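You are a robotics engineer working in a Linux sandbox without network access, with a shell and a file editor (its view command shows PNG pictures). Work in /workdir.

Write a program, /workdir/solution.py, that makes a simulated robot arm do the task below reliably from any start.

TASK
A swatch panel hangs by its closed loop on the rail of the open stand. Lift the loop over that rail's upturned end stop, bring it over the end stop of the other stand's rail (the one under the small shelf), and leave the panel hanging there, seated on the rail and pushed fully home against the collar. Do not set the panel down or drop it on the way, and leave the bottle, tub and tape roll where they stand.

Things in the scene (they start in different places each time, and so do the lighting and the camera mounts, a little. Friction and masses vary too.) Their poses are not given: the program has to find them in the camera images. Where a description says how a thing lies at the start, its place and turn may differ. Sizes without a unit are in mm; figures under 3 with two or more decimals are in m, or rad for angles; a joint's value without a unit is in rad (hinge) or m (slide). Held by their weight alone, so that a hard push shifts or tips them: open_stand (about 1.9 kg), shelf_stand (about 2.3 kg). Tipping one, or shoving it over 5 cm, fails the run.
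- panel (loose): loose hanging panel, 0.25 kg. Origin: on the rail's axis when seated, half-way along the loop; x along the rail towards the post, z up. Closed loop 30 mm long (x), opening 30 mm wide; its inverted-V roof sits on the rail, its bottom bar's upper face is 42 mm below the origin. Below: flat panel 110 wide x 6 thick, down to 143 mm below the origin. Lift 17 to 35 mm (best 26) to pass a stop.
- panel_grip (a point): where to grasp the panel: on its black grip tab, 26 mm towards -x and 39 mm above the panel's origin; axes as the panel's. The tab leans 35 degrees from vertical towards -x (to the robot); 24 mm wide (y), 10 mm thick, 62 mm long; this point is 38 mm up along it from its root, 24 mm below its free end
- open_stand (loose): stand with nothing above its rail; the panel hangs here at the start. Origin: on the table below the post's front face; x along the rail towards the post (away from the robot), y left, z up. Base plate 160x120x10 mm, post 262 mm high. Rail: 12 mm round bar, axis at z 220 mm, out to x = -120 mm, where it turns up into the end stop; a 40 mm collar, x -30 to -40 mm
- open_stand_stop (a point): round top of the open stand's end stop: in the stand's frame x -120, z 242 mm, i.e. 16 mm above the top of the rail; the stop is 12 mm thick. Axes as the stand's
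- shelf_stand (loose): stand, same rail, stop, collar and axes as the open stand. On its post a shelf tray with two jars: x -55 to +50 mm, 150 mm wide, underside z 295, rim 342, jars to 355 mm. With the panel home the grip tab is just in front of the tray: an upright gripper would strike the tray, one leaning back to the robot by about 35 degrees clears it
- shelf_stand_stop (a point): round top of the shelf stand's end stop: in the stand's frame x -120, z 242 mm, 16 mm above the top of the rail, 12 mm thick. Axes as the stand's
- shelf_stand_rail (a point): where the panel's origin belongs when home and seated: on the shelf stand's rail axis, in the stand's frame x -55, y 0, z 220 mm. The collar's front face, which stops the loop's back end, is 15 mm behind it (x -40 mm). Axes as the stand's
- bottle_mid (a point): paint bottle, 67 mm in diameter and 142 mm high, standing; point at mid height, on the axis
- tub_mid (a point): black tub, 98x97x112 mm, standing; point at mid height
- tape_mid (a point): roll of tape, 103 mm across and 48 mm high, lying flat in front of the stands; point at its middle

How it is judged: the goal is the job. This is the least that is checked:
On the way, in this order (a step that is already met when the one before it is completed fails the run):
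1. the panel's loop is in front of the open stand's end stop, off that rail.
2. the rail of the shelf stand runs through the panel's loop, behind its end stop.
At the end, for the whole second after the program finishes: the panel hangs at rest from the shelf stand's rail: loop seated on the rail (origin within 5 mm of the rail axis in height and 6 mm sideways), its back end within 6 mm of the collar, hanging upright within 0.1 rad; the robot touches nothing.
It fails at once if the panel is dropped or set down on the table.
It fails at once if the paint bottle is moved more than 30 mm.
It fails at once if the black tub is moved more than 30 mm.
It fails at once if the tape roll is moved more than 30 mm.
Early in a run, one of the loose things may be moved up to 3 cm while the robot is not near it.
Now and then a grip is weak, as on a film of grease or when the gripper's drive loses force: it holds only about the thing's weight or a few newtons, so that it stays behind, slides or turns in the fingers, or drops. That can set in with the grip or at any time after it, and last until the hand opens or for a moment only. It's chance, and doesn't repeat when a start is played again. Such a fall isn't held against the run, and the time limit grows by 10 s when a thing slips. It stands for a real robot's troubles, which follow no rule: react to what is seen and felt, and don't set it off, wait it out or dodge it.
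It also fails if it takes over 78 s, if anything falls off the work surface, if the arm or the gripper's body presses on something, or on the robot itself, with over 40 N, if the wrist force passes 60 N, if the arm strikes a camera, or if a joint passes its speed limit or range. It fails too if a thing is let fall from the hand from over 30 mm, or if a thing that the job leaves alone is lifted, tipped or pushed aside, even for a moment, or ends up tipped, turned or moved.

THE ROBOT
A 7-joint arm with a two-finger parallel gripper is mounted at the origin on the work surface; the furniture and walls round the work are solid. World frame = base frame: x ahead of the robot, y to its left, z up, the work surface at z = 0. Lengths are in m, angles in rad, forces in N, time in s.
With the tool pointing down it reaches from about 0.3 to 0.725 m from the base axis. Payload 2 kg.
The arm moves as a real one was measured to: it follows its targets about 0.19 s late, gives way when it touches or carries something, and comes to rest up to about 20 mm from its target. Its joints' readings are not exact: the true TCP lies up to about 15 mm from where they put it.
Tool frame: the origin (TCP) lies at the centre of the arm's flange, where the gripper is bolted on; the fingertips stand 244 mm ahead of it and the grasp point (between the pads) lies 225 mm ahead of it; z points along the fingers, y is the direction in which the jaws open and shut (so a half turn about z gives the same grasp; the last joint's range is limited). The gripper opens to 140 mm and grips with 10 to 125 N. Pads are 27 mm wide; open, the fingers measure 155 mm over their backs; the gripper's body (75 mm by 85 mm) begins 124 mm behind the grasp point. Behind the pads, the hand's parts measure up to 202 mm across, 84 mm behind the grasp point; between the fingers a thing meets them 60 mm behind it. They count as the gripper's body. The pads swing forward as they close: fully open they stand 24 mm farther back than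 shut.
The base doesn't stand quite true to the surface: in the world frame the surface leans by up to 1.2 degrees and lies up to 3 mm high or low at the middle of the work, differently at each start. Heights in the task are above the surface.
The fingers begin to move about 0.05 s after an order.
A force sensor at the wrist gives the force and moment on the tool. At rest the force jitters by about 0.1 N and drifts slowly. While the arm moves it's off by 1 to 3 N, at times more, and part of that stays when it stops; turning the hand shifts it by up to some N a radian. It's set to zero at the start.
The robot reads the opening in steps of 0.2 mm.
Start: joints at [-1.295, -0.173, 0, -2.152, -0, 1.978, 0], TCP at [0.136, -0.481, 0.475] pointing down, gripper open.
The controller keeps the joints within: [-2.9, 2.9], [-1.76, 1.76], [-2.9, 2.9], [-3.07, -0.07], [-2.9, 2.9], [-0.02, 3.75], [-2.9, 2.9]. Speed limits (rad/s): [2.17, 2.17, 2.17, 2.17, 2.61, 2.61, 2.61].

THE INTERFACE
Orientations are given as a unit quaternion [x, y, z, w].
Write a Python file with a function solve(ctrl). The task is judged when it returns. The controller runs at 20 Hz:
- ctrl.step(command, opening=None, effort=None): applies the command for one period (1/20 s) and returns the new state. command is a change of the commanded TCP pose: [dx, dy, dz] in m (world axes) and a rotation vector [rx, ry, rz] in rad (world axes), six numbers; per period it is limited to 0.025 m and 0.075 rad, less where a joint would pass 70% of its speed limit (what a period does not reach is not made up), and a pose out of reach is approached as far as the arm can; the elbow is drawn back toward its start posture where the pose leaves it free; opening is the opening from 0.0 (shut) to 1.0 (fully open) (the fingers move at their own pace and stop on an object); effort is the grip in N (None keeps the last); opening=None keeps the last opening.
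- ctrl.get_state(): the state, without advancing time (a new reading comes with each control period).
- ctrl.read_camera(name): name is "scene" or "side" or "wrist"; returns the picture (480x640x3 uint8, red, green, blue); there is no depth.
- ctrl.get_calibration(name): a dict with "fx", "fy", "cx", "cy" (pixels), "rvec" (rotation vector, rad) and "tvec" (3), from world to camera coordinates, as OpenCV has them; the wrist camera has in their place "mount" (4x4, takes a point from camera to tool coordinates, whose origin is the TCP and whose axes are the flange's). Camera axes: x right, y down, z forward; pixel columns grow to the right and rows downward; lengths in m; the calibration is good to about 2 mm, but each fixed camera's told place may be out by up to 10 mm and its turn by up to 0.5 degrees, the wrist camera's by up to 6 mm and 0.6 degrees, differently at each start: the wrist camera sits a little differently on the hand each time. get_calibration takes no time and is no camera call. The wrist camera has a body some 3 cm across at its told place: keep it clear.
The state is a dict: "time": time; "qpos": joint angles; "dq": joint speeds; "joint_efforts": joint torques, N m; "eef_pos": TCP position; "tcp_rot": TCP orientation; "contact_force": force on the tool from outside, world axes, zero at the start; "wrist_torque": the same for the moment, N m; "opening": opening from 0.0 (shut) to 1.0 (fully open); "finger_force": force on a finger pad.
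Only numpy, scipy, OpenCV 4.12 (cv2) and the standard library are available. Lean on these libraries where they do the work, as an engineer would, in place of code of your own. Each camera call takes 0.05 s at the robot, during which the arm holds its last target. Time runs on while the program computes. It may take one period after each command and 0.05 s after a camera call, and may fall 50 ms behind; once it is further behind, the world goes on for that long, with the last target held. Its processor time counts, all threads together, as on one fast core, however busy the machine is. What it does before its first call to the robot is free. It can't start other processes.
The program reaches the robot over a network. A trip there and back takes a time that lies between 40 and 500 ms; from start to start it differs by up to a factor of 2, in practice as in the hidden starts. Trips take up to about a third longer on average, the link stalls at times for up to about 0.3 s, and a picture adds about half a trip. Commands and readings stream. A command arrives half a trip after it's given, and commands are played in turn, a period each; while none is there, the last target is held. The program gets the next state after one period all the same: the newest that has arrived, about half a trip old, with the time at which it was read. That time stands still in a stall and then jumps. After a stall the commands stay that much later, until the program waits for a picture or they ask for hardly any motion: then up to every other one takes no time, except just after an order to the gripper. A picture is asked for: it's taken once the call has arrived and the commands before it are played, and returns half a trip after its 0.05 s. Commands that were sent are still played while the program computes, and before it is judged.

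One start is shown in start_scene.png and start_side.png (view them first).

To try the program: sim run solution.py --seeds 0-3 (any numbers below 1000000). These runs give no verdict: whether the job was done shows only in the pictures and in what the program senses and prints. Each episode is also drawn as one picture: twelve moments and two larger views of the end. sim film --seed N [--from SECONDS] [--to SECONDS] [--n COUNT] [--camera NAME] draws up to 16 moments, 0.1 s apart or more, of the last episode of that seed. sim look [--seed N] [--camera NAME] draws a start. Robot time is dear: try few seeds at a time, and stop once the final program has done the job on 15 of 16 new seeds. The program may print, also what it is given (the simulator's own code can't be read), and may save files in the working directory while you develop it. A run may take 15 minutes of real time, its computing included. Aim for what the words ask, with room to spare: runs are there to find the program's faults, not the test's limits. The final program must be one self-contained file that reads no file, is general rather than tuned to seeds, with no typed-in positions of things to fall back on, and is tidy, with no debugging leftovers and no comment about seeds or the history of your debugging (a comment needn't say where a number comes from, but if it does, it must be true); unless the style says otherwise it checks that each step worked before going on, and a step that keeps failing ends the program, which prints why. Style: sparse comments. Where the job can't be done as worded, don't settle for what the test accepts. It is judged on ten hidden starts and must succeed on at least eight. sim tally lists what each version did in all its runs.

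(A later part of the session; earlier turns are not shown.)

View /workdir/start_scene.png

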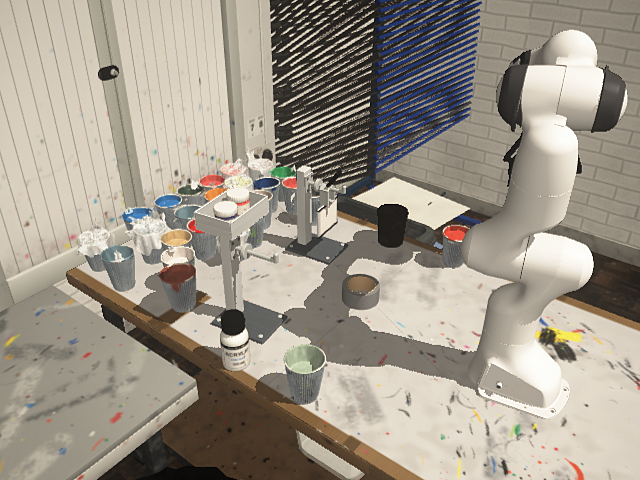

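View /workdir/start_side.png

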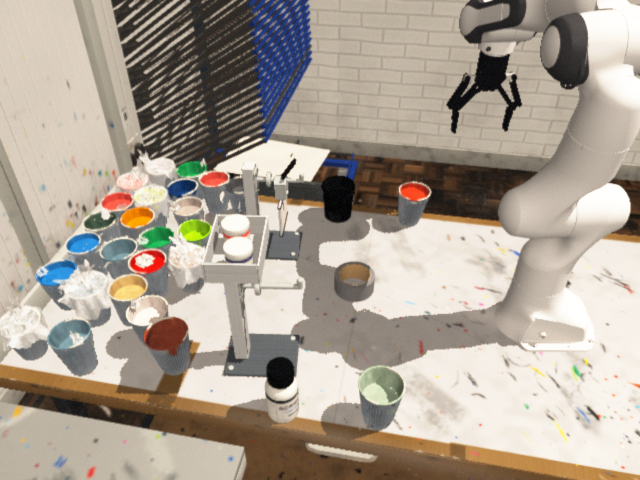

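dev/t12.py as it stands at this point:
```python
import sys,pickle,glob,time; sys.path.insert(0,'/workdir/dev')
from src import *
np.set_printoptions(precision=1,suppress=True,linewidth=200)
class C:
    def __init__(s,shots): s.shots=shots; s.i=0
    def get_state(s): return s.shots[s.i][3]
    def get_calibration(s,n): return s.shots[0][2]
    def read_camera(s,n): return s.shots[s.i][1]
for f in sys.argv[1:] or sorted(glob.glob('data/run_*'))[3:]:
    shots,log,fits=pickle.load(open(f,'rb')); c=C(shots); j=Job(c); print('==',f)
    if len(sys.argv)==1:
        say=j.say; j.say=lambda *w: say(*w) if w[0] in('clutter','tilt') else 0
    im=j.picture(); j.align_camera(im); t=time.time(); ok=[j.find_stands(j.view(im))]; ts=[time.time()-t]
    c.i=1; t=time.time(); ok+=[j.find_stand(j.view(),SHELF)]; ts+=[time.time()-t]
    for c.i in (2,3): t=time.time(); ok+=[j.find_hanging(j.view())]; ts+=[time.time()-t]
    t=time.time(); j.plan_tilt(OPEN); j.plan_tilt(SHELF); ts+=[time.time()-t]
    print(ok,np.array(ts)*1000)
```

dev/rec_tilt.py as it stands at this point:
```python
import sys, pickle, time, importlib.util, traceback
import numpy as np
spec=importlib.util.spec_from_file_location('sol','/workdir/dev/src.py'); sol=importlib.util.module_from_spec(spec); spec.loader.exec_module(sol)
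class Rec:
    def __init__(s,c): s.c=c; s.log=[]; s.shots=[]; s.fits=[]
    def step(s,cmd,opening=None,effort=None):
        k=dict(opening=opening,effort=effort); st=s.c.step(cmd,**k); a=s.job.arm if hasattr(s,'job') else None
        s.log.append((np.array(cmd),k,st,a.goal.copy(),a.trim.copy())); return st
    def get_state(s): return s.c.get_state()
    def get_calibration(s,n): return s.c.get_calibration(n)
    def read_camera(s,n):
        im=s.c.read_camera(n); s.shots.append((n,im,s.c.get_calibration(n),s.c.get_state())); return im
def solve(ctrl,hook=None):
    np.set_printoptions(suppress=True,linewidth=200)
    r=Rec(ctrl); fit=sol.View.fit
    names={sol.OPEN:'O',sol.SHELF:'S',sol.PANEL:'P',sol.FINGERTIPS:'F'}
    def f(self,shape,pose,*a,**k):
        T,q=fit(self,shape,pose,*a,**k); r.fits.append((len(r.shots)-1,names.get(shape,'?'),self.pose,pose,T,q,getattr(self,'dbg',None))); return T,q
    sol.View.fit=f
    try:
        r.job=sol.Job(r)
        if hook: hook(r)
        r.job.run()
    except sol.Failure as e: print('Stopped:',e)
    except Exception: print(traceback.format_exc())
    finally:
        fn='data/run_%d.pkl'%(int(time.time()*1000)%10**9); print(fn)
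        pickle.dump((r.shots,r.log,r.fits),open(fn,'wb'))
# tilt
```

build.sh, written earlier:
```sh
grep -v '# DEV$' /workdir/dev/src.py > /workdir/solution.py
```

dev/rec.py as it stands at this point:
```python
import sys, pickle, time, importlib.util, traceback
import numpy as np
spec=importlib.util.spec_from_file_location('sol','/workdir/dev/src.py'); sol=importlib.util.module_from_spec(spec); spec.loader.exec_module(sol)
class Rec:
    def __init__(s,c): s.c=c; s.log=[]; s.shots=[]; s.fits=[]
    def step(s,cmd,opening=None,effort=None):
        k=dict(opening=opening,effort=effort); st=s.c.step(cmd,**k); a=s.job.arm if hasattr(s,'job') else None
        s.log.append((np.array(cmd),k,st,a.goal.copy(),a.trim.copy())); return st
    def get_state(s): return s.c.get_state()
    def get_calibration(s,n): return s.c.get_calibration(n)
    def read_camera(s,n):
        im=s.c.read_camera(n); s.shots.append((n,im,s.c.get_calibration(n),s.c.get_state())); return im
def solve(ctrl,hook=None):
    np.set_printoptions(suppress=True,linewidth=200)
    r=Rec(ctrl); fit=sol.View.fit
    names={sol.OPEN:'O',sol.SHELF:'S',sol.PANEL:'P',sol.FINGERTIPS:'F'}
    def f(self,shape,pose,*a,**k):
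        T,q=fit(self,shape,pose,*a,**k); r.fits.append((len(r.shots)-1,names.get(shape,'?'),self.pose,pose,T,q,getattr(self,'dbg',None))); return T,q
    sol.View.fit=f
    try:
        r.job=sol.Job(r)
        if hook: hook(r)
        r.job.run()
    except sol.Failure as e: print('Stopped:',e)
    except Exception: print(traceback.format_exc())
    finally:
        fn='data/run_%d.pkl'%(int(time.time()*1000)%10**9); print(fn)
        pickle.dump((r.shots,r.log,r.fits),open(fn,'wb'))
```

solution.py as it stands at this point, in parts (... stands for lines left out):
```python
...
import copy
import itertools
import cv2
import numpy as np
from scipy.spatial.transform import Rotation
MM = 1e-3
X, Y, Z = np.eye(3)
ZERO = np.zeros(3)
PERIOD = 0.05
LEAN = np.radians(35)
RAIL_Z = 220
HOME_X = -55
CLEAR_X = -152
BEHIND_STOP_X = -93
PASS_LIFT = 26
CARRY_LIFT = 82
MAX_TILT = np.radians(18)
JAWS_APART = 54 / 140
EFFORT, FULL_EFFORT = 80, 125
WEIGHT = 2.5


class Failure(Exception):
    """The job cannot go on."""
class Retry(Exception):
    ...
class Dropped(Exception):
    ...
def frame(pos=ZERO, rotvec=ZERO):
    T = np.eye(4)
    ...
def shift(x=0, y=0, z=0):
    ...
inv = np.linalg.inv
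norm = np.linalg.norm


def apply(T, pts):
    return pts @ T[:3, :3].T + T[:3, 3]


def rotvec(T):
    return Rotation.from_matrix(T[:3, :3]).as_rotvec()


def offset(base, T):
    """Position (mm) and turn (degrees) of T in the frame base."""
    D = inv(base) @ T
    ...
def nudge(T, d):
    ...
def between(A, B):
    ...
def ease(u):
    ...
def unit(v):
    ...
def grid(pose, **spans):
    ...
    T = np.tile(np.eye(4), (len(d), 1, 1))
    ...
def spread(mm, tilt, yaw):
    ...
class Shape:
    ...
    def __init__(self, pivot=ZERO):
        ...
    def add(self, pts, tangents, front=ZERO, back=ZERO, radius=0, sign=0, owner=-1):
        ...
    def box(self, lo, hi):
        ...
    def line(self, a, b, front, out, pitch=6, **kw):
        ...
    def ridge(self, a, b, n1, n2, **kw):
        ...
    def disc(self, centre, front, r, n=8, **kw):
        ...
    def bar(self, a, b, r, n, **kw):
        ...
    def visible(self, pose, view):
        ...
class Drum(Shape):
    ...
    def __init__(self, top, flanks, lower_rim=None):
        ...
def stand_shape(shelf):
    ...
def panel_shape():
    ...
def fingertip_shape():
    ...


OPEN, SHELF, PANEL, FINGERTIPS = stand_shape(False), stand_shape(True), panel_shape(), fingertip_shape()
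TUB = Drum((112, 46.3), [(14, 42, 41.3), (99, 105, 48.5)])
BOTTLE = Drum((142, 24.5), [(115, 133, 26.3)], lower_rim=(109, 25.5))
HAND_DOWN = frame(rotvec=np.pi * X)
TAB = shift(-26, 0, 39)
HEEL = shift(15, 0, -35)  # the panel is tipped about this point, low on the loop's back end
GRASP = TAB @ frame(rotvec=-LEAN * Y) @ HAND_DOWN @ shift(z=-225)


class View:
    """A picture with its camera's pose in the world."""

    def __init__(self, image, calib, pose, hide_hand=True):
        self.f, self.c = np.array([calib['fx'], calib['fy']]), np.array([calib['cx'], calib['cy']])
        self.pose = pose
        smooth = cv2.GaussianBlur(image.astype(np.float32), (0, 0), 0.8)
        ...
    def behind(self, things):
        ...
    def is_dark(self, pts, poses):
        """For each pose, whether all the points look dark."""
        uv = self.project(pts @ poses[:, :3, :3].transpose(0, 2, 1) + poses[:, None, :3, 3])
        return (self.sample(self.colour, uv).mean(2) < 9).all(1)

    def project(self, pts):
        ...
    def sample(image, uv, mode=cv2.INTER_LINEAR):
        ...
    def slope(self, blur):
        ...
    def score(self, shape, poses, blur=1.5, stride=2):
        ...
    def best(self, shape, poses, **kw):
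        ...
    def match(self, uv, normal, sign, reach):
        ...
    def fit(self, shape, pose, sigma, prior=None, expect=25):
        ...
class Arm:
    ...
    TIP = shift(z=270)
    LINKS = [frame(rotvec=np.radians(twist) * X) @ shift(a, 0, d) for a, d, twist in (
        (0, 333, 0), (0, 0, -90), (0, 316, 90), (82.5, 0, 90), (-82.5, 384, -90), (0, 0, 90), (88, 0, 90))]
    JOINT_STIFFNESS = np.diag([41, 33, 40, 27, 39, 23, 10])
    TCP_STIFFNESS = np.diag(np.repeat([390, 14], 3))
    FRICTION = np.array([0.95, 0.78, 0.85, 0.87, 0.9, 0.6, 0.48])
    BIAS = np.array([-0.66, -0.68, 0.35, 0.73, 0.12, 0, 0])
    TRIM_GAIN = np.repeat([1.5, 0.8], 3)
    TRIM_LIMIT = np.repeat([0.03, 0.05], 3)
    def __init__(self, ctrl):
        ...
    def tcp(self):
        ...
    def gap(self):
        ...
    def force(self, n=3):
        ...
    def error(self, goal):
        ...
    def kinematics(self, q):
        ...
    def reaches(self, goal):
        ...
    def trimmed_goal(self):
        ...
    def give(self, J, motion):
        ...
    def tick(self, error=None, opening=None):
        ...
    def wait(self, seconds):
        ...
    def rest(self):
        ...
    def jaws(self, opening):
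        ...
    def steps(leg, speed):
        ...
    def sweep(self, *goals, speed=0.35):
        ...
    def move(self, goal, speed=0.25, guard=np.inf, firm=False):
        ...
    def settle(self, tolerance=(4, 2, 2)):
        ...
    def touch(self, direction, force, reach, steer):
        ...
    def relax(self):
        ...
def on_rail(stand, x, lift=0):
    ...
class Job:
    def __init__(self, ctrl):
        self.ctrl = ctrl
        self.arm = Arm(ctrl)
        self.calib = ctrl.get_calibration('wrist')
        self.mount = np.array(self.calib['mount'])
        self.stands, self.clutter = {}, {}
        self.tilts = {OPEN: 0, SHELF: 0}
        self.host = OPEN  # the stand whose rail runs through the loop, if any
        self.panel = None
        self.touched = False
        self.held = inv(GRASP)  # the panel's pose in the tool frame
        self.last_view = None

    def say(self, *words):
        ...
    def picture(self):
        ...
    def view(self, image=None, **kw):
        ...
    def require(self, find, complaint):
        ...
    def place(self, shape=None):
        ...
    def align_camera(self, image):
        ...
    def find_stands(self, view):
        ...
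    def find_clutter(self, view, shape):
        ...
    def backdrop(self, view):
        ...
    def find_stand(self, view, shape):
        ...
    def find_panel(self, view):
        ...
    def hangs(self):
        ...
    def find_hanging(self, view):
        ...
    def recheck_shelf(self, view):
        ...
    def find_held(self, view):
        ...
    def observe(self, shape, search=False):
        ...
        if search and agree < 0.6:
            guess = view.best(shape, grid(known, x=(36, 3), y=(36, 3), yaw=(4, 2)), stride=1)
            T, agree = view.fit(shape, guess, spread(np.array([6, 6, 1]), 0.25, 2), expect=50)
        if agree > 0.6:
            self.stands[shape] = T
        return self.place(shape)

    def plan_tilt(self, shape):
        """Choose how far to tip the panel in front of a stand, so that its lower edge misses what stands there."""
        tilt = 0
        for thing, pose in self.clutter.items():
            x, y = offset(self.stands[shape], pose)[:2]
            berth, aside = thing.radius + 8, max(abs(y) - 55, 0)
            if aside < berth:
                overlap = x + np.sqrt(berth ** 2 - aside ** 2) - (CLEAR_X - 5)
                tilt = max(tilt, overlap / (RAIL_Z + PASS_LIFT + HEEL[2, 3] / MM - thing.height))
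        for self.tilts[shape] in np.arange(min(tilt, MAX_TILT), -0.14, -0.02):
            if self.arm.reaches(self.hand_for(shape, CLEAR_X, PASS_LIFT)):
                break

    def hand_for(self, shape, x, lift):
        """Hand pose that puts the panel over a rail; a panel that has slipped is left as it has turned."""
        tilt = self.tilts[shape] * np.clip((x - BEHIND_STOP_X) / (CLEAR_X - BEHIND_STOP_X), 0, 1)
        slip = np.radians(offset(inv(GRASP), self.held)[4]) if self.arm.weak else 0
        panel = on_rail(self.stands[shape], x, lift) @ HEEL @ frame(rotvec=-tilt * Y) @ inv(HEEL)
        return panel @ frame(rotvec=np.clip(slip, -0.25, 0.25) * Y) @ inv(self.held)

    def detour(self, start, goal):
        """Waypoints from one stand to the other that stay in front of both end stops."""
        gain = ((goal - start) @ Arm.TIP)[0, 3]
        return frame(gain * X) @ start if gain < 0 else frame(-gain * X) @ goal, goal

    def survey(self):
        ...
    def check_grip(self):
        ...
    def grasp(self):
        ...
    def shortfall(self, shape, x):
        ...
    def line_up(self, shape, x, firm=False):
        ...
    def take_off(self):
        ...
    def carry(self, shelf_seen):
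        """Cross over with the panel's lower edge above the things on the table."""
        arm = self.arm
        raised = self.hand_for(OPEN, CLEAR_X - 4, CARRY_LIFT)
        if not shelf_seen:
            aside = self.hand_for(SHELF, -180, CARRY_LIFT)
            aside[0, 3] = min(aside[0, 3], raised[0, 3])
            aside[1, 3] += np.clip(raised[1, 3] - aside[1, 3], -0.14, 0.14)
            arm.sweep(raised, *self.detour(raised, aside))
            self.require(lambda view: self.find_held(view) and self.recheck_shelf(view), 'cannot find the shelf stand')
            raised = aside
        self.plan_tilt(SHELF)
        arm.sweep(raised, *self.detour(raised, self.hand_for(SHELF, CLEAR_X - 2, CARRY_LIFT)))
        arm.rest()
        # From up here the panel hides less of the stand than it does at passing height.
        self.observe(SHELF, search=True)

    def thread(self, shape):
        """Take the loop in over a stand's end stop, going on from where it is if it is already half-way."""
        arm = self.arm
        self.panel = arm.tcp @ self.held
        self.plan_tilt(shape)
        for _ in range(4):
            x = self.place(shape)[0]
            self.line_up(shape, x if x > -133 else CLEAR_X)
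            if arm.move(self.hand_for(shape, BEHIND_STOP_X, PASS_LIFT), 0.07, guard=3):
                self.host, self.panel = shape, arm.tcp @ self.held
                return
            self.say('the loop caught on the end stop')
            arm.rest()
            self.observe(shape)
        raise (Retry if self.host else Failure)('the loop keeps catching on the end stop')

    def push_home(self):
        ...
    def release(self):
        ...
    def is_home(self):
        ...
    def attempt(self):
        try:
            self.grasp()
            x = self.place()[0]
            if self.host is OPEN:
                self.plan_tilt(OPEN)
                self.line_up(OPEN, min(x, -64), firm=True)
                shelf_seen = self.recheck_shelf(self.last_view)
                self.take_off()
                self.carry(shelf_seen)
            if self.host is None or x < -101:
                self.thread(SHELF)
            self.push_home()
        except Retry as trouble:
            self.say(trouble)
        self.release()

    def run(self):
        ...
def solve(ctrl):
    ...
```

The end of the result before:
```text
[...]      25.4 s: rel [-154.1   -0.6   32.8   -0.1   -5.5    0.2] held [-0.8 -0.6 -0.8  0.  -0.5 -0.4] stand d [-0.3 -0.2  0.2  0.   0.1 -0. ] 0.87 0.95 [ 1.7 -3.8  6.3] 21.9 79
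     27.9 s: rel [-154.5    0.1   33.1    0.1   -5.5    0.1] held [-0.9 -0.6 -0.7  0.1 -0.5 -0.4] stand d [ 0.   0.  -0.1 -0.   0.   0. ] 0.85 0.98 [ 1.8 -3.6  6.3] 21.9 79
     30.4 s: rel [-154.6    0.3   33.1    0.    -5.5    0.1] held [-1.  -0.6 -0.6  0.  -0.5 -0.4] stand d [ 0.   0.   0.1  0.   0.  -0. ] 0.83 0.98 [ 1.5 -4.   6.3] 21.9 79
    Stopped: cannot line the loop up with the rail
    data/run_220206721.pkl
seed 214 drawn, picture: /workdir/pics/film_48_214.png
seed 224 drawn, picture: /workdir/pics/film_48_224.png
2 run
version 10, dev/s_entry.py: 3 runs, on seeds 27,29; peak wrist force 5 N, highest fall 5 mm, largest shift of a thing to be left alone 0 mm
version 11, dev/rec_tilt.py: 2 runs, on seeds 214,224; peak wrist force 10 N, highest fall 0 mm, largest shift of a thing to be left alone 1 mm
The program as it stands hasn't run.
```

```bash
cd /workdir && python3 - <<'E'
p='dev/src.py'; s=open(p).read()
def rep(a,b):
    global s
    assert s.count(a)==1,(s.count(a),a); s=s.replace(a,b)
rep("MAX_TILT = np.radians(18)\n","")
rep('''def rotvec(T):''','''def apply_each(poses, pts):
    return pts @ poses[:, :3, :3].transpose(0, 2, 1) + poses[:, None, :3, 3]


def rotvec(T):''')
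rep('''        uv = self.project(pts @ poses[:, :3, :3].transpose(0, 2, 1) + poses[:, None, :3, 3])
        return (self.sample(self.colour, uv).mean(2) < 9).all(1)
''','''        return (self.sample(self.colour, self.project(apply_each(poses, pts))).mean(2) < 9).all(1)
''')
rep("HEEL = shift(15, 0, -35)  # the panel is tipped about this point, low on the loop's back end\n","")
rep('''HAND_DOWN @ shift(z=-225)
''','''HAND_DOWN @ shift(z=-225)
HEEL = shift(15, 0, -35)  # the panel dodges by turning about this point on the loop's back end
LOWER_FACE = np.array(list(itertools.product([-5], range(-55, 56, 10), range(-144, -90, 10)))) * MM
''')
rep("self.tilts = {OPEN: 0, SHELF: 0}","self.dodges = {OPEN: ZERO, SHELF: ZERO}")
a=s.index("    def plan_tilt(self"); b=s.index("    def detour(self")
s=s[:a]+'''    def plan_dodge(self, shape):
        """Choose the least turn within reach that keeps the panel off the tub and bottle in front of a stand."""
        turns = grid(np.eye(4), pitch=(18, 2), yaw=(18, 3))
        poses = on_rail(self.stands[shape], CLEAR_X, PASS_LIFT) @ HEEL @ turns @ inv(HEEL)
        turns = Rotation.from_matrix(turns[:, :3, :3]).as_rotvec()
        gap = np.full(len(poses), 8.0)
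        for thing, pose in self.clutter.items():
            x, y, z = apply_each(inv(pose) @ poses, LOWER_FACE).T / MM
            gap = np.minimum(gap, np.where(z < thing.height + 5, np.hypot(x, y) - thing.radius, np.inf).min(0))
        ranked = np.argsort(np.degrees(norm(turns, axis=1)) - 3 * gap)
        best = next((i for i in ranked if self.arm.reaches(poses[i] @ inv(self.held))), ranked[0])
        self.dodges[shape] = turns[best]
        self.say('tilt', np.degrees(turns[best]).round(), round(gap[best], 1), list(ranked).index(best), [offset(self.stands[shape], p)[:2].round() for p in self.clutter.values()])  # DEV

    def hand_for(self, shape, x, lift, dodge=True):
        """Hand pose that puts the panel over a rail; a panel that has slipped is left as it has turned."""
        share = dodge * np.clip((x - BEHIND_STOP_X) / (CLEAR_X - BEHIND_STOP_X), 0, 1)
        slip = np.radians(offset(inv(GRASP), self.held)[4]) if self.arm.weak else 0
        panel = on_rail(self.stands[shape], x, lift) @ HEEL @ frame(rotvec=share * self.dodges[shape]) @ inv(HEEL)
        return panel @ frame(rotvec=np.clip(slip, -0.25, 0.25) * Y) @ inv(self.held)

'''+s[b:]
a=s.index("        raised = self.hand_for(OPEN, CLEAR_X - 4"); b=s.index("    def thread(self")
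s=s[:a]+'''        rise = [self.hand_for(OPEN, CLEAR_X - 4, CARRY_LIFT, dodge) for dodge in (True, False)]
        if not shelf_seen:
            aside = self.hand_for(SHELF, -180, CARRY_LIFT, dodge=False)
            aside[0, 3] = min(aside[0, 3], rise[-1][0, 3])
            aside[1, 3] += np.clip(rise[-1][1, 3] - aside[1, 3], -0.14, 0.14)
            arm.sweep(*rise, *self.detour(rise[-1], aside))
            self.require(lambda view: self.find_held(view) and self.recheck_shelf(view), 'cannot find the shelf stand')
            rise = [aside]
        arm.sweep(*rise, *self.detour(rise[-1], self.hand_for(SHELF, CLEAR_X - 2, CARRY_LIFT, dodge=False)))
        arm.rest()
        # From up here the panel hides less of the stand than it does at passing height.
        self.observe(SHELF, search=True)
        self.plan_dodge(SHELF)
        if self.dodges[SHELF].any():
            arm.move(self.hand_for(SHELF, CLEAR_X, CARRY_LIFT))
            arm.settle()
            self.observe(SHELF)

'''+s[b:]
rep("        self.plan_tilt(shape)\n","")
rep("self.plan_tilt(OPEN)","self.plan_dodge(OPEN)")
open(p,'w').write(s)
E
sed -i 's/plan_tilt/plan_dodge/g' dev/t12.py; python3 dev/t12.py data/run_220206721.pkl data/run_220212345.pkl data/run_219237428.pkl data/run_219266259.pkl | grep -v "panel\|stand\|clutter"
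```

```text
== data/run_220206721.pkl
  3.4 s: tips [-2.5 -2.6  0.8  0.   0.   0.3] 0.98
  9.0 s: tilt [0. 2. 0.] 8.0 2 [array([-215., -231.])]
  9.0 s: tilt [  0. -12.  18.] 6.8 12 [array([-177.,  -54.])]
[np.True_, np.True_, np.True_, np.True_] [500.9 115.1 148.1 158.   50. ]
== data/run_220212345.pkl
  3.4 s: tips [ 3.1 -5.1  1.5 -0.  -0.  -0.3] 0.96
 10.0 s: tilt [  0. -14.   0.] 8.0 0 [array([-302.,  469.]), array([-190.,  -10.])]
 10.0 s: tilt [0. 0. 0.] 8.0 0 [array([-249.,   64.]), array([-264., -428.])]
[np.True_, np.True_, np.True_, np.True_] [498.6 116.3 163.6 264.5  11.6]
== data/run_219237428.pkl
  3.6 s: tips [-5.1 -2.5  2.   0.  -0.   0.2] 0.98
  8.9 s: tilt [  0. -12.   0.] 7.7 0 [array([-192.,   -0.])]
  8.9 s: tilt [0. 0. 0.] 8.0 0 [array([-230., -366.])]
[np.True_, np.True_, np.True_, np.True_] [453.7 113.2 152.1 153.6  11.6]
== data/run_219266259.pkl
  3.5 s: tips [-2.5 -0.2 -4.4 -0.  -0.  -0. ] 1.0
  9.5 s: tilt [0. 0. 0.] 8.0 0 [array([-191.,  409.])]
  9.5 s: tilt [0. 0. 0.] 8.0 0 [array([-120.,  119.])]
[np.True_, np.True_, np.True_, np.True_] [466.7 122.8 153.4 159.6  10.2]
```

```bash
cd /workdir && sh dev/build.sh && echo "# yaw" >> dev/rec_tilt.py && sim run dev/rec_tilt.py --seeds 214,237,204 2>&1 | cut -c1-200 | grep -v "panel fit\|clutter"; sim tally | tail -2; python3 - <<'E'
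import pickle,glob,numpy as np
for f in sorted(glob.glob('/workdir/data/run_*'))[-5:]:
    shots,log,fits=pickle.load(open(f,'rb')); Q=np.array([l[2]['qpos'] for l in log]); print(f,Q.min(0).round(2),Q.max(0).round(2),log[Q[:,3].argmin()][2]['time'])
E
```

```text
seed 214: ran (30.4 s, 1.16 s of it while the program computed)
  peaks (forces smoothed over 0.04 s; joint_speed as a share of its limit): {'wrist_N': 4.6, 'joint_speed': 0.37}
  printed:
      3.4 s: tips [-2.5 -2.6  0.8  0.   0.   0.3] 0.98
      3.4 s: stand False [574.6  18.    8.2   0.8  -1.3   6.5] 0.95
      3.4 s: stand True [ 591.2 -210.3    9.8    1.2   -1.    -9.8] 0.74
      3.4 s: panel [-75.6   1.3   6.6   0.2  -0.4   0.3]
      5.7 s: stand True [ 570.5 -209.8    8.5    0.8   -1.5   -9.7] 0.85
      7.6 s: stand False [572.1  19.6  10.8   1.   -1.5   6.7] 1.0
      7.6 s: panel [-69.8   0.1  -0.   -0.    0.3  -0. ]
      9.2 s: stand False [573.4  21.3  10.5   1.   -1.6   6.8] 1.0
      9.2 s: panel [-70.5   0.3   0.6  -0.1   0.3   0.1]
     11.6 s: rel [-70.7   0.2   0.7  -0.1   0.3   0.2] held [-1.7  0.2 -1.  -0.2 -0.2  0.2] stand d [ 0.3  1.  -0.   0.1 -0.1  0.1] 0.95 0.99 [ 1.4 -2.3 -0.5] 54.0 0
     12.2 s: rel [-70.2   0.    0.4   0.1   0.3   0.4] held [-1.1  0.1 -1.2  0.1 -0.2  0.4] stand d [-0.   0.   0.2  0.  -0.  -0. ] 0.92 1.0 [ 1.4 -1.8 -0.5] 21.9 78
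     12.2 s: tilt [0. 2. 0.] 8.0 2 [array([-216., -232.])]
     13.8 s: rel [-70.7  -0.   26.1   0.2  -0.1  -0.1] held [-1.1  0.1 -1.3  0.  -0.2  0.3] stand d [-0.1 -0.2  0.1 -0.1  0.   0. ] 0.93 1.0 [ 1.3 -2.  -2.4] 21.9 78
     13.8 s: recheck [-0.9  4.4 -1.3  0.4 -0.2  0.4] 0.94
     18.0 s: rel [-156.3    3.6   82.1    0.4   -0.7   -0.1] held [-1.9  0.3 -0.6  0.  -0.3  0.3] stand d [ 0.4 -0.7  0.2 -0.   0.   0. ] 0.89 0.89 [ 0.9 -1.7 -2.8] 21.9 78
     18.0 s: tilt [  0. -12.  18.] 7.0 12 [array([-177.,  -53.])]
     19.4 s: rel [-157.6   -5.9   78.4    0.1  -13.5   19.3] held [-1.5 -0.  -1.   0.1 -0.1  0.3] stand d [-1.4  2.2 -0.7  0.3  0.2  0.1] 0.88 0.84 [ 0.9 -2.  -2.4] 21.9 78
     20.6 s: rel [-158.1   -2.8   21.5    0.1  -12.4   18.6] held [-1.2  0.  -1.3  0.  -0.1  0.2] stand d [-0.8 -2.4 -0.8 -0.2  0.1  0. ] 0.89 0.93 [ 1.6 -2.4 -2.9] 21.9 78
     24.1 s: rel [-72.5  -2.3   8.   -0.    0.3  -0. ] held [-2.8  0.3  0.2  0.2 -0.4  0.5] stand d [ 3.   2.2  1.3  0.  -0.2  0.1] 0.87 0.92 [ 0.2 -2.  -2.6] 21.9 78
     26.3 s: rel [-56.3  -0.7   2.6   0.    0.6   0.1] held [-2.4  0.2 -0.2  0.2 -0.1  0.6] stand d [ 0.1  0.2 -0.8 -0.  -0.   0. ] 0.89 0.87 [-0.6 -1.6 -2.2] 21.9 78
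     28.9 s: stand True [ 571.8 -208.8    6.5    0.9   -1.    -9.5] 0.9
     28.9 s: panel [-59.1   0.4   2.2   0.2  -0.4   0.9]
     28.9 s: gap to the collar 1.5 mm, sideways 0.4 mm, height 2.2 mm
     28.9 s: the panel hangs at home
    data/run_220386363.pkl
seed 237: ran (32.16 s, 0.91 s of it while the program computed)
  peaks (forces smoothed over 0.04 s; joint_speed as a share of its limit): {'wrist_N': 4.18, 'joint_speed': 0.33}
  printed:
      3.5 s: tips [ 2.2 -1.1 -1.7 -0.  -0.  -0.2] 0.96
      3.5 s: stand False [714.  124.1   9.5  -0.4  -0.2   4. ] 0.9
      3.5 s: stand True [ 679.8 -259.3   11.9   -0.2   -0.6   -6. ] 0.86
      3.5 s: panel [-75.7   0.    0.7  -0.   -0.3  -0.3]
      6.2 s: stand True [ 705.  -255.3    9.9   -0.4   -0.4   -5.9] 0.87
      8.6 s: stand False [713.9 132.1  11.    0.   -0.5   4.3] 0.9
      8.6 s: panel [-74.8   0.1   0.1  -0.1  -0.2  -0.1]
     10.6 s: stand False [714.5 132.5   9.6   0.1  -0.6   4.4] 0.89
     10.6 s: panel [-74.5   0.4   0.2  -0.1  -0.1  -0.1]
     12.2 s: rel [-75.1   0.4   0.4  -0.1  -0.2  -0. ] held [-1.7  0.6 -0.1 -0.3 -0.4 -0. ] stand d [-0.1  1.  -0.4 -0.   0.   0.1] 0.97 0.93 [-2.5 -0.  -0.9] 54.0 0
     12.8 s: rel [-74.2   0.3   0.2  -0.1  -0.1  -0. ] held [-1.6  0.  -1.3 -0.2 -0.2 -0.1] stand d [-0.4 -0.  -0.5  0.   0.   0. ] 0.96 0.86 [-2.6  0.1 -0.4] 21.7 78
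     12.8 s: tilt [0. 0. 0.] 8.0 0 [array([-246., -457.])]
     13.8 s: rel [-71.3  -0.   26.3   0.   -0.1  -0.1] held [-1.7 -0.  -1.5 -0.2 -0.  -0.1] stand d [-0.7 -0.3 -0.5  0.   0.1 -0.1] 0.93 0.86 [-2.6  0.  -3.4] 21.7 78
     13.8 s: recheck [-0.  0.  0. -0.  0. -0.] 0.0
     17.9 s: recheck [-0.3  0.9  0.9  0.2 -0.2  0.1] 0.8
     20.0 s: rel [-155.1    0.7   82.8    0.4   -0.1    0.1] held [-1.8 -0.  -1.4 -0.2 -0.1 -0.1] stand d [-0.2 -0.8  0.  -0.   0.  -0. ] 0.96 0.94 [-2.4  0.1 -3.5] 21.7 78
     20.0 s: tilt [0. 0. 0.] 8.0 0 [array([-191., -105.])]
     21.5 s: rel [-152.7   -2.2   26.2    0.     0.2   -0.2] held [-1.6 -0.1 -1.6 -0.1 -0.  -0. ] stand d [ 0.1  1.1 -0.2  0.  -0.   0.2] 0.9 0.7 [-2.3  0.1 -3.5] 21.7 78
     25.1 s: rel [-68.7  -1.8   7.7  -0.1   0.1  -0.2] held [-1.3  0.  -1.9 -0.2  0.1 -0.1] stand d [ 0.2  1.5 -0.2  0.   0.   0.1] 0.92 0.85 [-2.3  0.  -3.4] 21.7 78
     27.6 s: rel [-54.   -0.9   3.    0.1   0.3   0.1] held [-1.5 -0.1 -1.8 -0.2  0.1 -0. ] stand d [-0.2  0.2 -0.4 -0.1  0.  -0.1] 0.95 0.91 [-3.9  0.4 -2.8] 21.7 78
     30.7 s: stand True [ 704.8 -255.     8.3   -0.5   -0.1   -6. ] 0.9
     30.7 s: panel [-55.3   0.2  -0.   -0.2  -0.2  -0.1]
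     30.7 s: gap to the collar 0.4 mm, sideways 0.2 mm, height -0.0 mm
     30.7 s: the panel hangs at home
    data/run_220389380.pkl
seed 204: ran (31.25 s, 0.91 s of it while the program computed)
  peaks (forces smoothed over 0.04 s; joint_speed as a share of its limit): {'wrist_N': 4.29, 'joint_speed': 0.4}
  printed:
      3.7 s: tips [ 0.4  0.6  1.2 -0.  -0.  -0.4] 1.0
      3.7 s: stand False [636.5 177.   12.8   0.1  -1.   -6.3] 0.92
      3.7 s: stand True [ 612.7 -244.8   11.8    0.6   -1.    -5.1] 0.87
      3.7 s: panel [-64.9   2.2  -3.2   0.3   0.5  -0.1]
      6.1 s: stand True [ 628.3 -267.6   10.4    0.1   -0.7   -5.3] 0.73
      8.7 s: stand False [634.1 185.2  16.3   0.8  -1.1  -6.1] 0.94
      8.7 s: panel [-70.1   0.3   0.9  -0.   -0.3   0.5]
     10.3 s: stand False [635.3 185.2  14.9   0.8  -1.3  -6. ] 0.93
     10.3 s: panel [-68.3   0.2   0.1  -0.1   0.    0.2]
     12.8 s: rel [-69.2   0.3   0.8   0.   -0.2   0.2] held [-2.3 -0.3 -0.4 -0.1 -0.3 -0.1] stand d [-0.5  0.4 -0.7  0.   0.   0. ] 0.95 0.92 [ 0.6 -0.3  0.4] 54.0 0
     13.3 s: rel [-69.    0.3   1.1   0.1  -0.1   0.4] held [-2.  -0.1 -0.3 -0.  -0.2  0.1] stand d [ 0.   0.1 -0.1  0.  -0.  -0. ] 0.93 0.94 [ 0.5 -0.2  0.5] 21.9 78
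     13.3 s: tilt [0. 0. 0.] 8.0 0 [array([-192., -431.]), array([-158.,  147.])]
     14.2 s: rel [-67.5   2.   23.8   0.3   0.3  -0.3] held [-2.2 -0.1 -0.4 -0.  -0.1 -0. ] stand d [ 0.1 -0.4 -0.  -0.  -0.  -0. ] 0.91 0.95 [ 0.2 -0.1 -2.8] 21.9 78
     14.2 s: recheck [ 0.  0.  0.  0. -0. -0.] 0.0
     19.1 s: recheck [ 1.  -0.8 -0.1  0.5 -0.4  0.1] 0.82
     20.9 s: rel [-157.1    3.2   81.6    0.4   -0.2    0.1] held [-2.9  0.2  0.2 -0.2 -0.3 -0.1] stand d [ 1.  -1.3 -0.2  0.  -0.  -0.1] 0.9 0.9 [ 0.8  0.1 -3.2] 21.9 78
     20.9 s: tilt [0. 0. 0.] 8.0 0 [array([-233.,   24.]), array([-194.,  602.])]
     22.1 s: rel [-152.3   -0.9   24.8    0.1    0.1   -0.1] held [-2.3 -0.  -0.3 -0.1 -0.2 -0.1] stand d [ 0.3  0.3  0.6  0.  -0.   0.1] 0.94 0.85 [ 0.5  0.2 -2.9] 21.9 78
     25.0 s: rel [-69.9  -2.8   9.4  -0.2   0.3  -0.2] held [-2.5  0.1 -0.2 -0.2 -0.2 -0.1] stand d [ 0.4  2.8 -1.1  0.1 -0.1  0.2] 0.9 0.88 [ 0.7 -0.4 -2.9] 21.9 78
     27.0 s: rel [-56.4  -0.8   3.1   0.1   0.2  -0.1] held [-2.4 -0.  -0.4 -0.1 -0.1 -0.1] stand d [-0.6  0.  -0.8 -0.1  0.   0. ] 0.86 0.94 [-0.9 -0.2 -2.8] 21.9 78
     29.8 s: stand True [ 629.6 -266.7    7.1    0.2   -0.1   -5.3] 0.89
     29.8 s: panel [-59.5   0.3   1.5   0.2  -0.7   0.9]
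     29.8 s: gap to the collar 2.8 mm, sideways 0.3 mm, height 1.5 mm
     29.8 s: the panel hangs at home
    data/run_220386113.pkl
seed 204 drawn, picture: /workdir/pics/film_51_204.png
seed 214 drawn, picture: /workdir/pics/film_51_214.png
seed 237 drawn, picture: /workdir/pics/film_51_237.png
3 run
version 12, dev/rec_tilt.py: 3 runs, on seeds 204,214,237; peak wrist force 5 N, highest fall 0 mm, largest shift of a thing to be left alone 0 mm
The program as it stands hasn't run.
/workdir/data/run_220206721.pkl [-1.3  -1.35 -0.23 -3.01 -0.    1.96 -0.58] [-0.06 -0.17  0.24 -2.15  0.36  2.72  0.  ] 20.7333
/workdir/data/run_220212345.pkl [-1.3  -1.26 -0.42 -2.94 -0.22  1.96 -0.91] [ 0.25 -0.17  0.52 -2.15  0.46  2.93  0.42] 22.0083
/workdir/data/run_220386113.pkl [-1.3  -1.17 -0.57 -2.9  -0.41  1.97 -0.77] [ 0.36 -0.17  0.71 -2.15  0.43  2.73  0.86] 7.3917
/workdir/data/run_220386363.pkl [-1.3  -1.35 -0.59 -3.01 -0.    1.96 -1.13] [-0.06 -0.17  0.24 -2.15  0.38  2.77  0.  ] 20.4417
/workdir/data/run_220389380.pkl [-1.3  -1.09 -0.44 -2.76 -0.13  1.98 -0.68] [ 0.16 -0.08  0.37 -2.15  0.45  2.85  0.24] 7.6333
```

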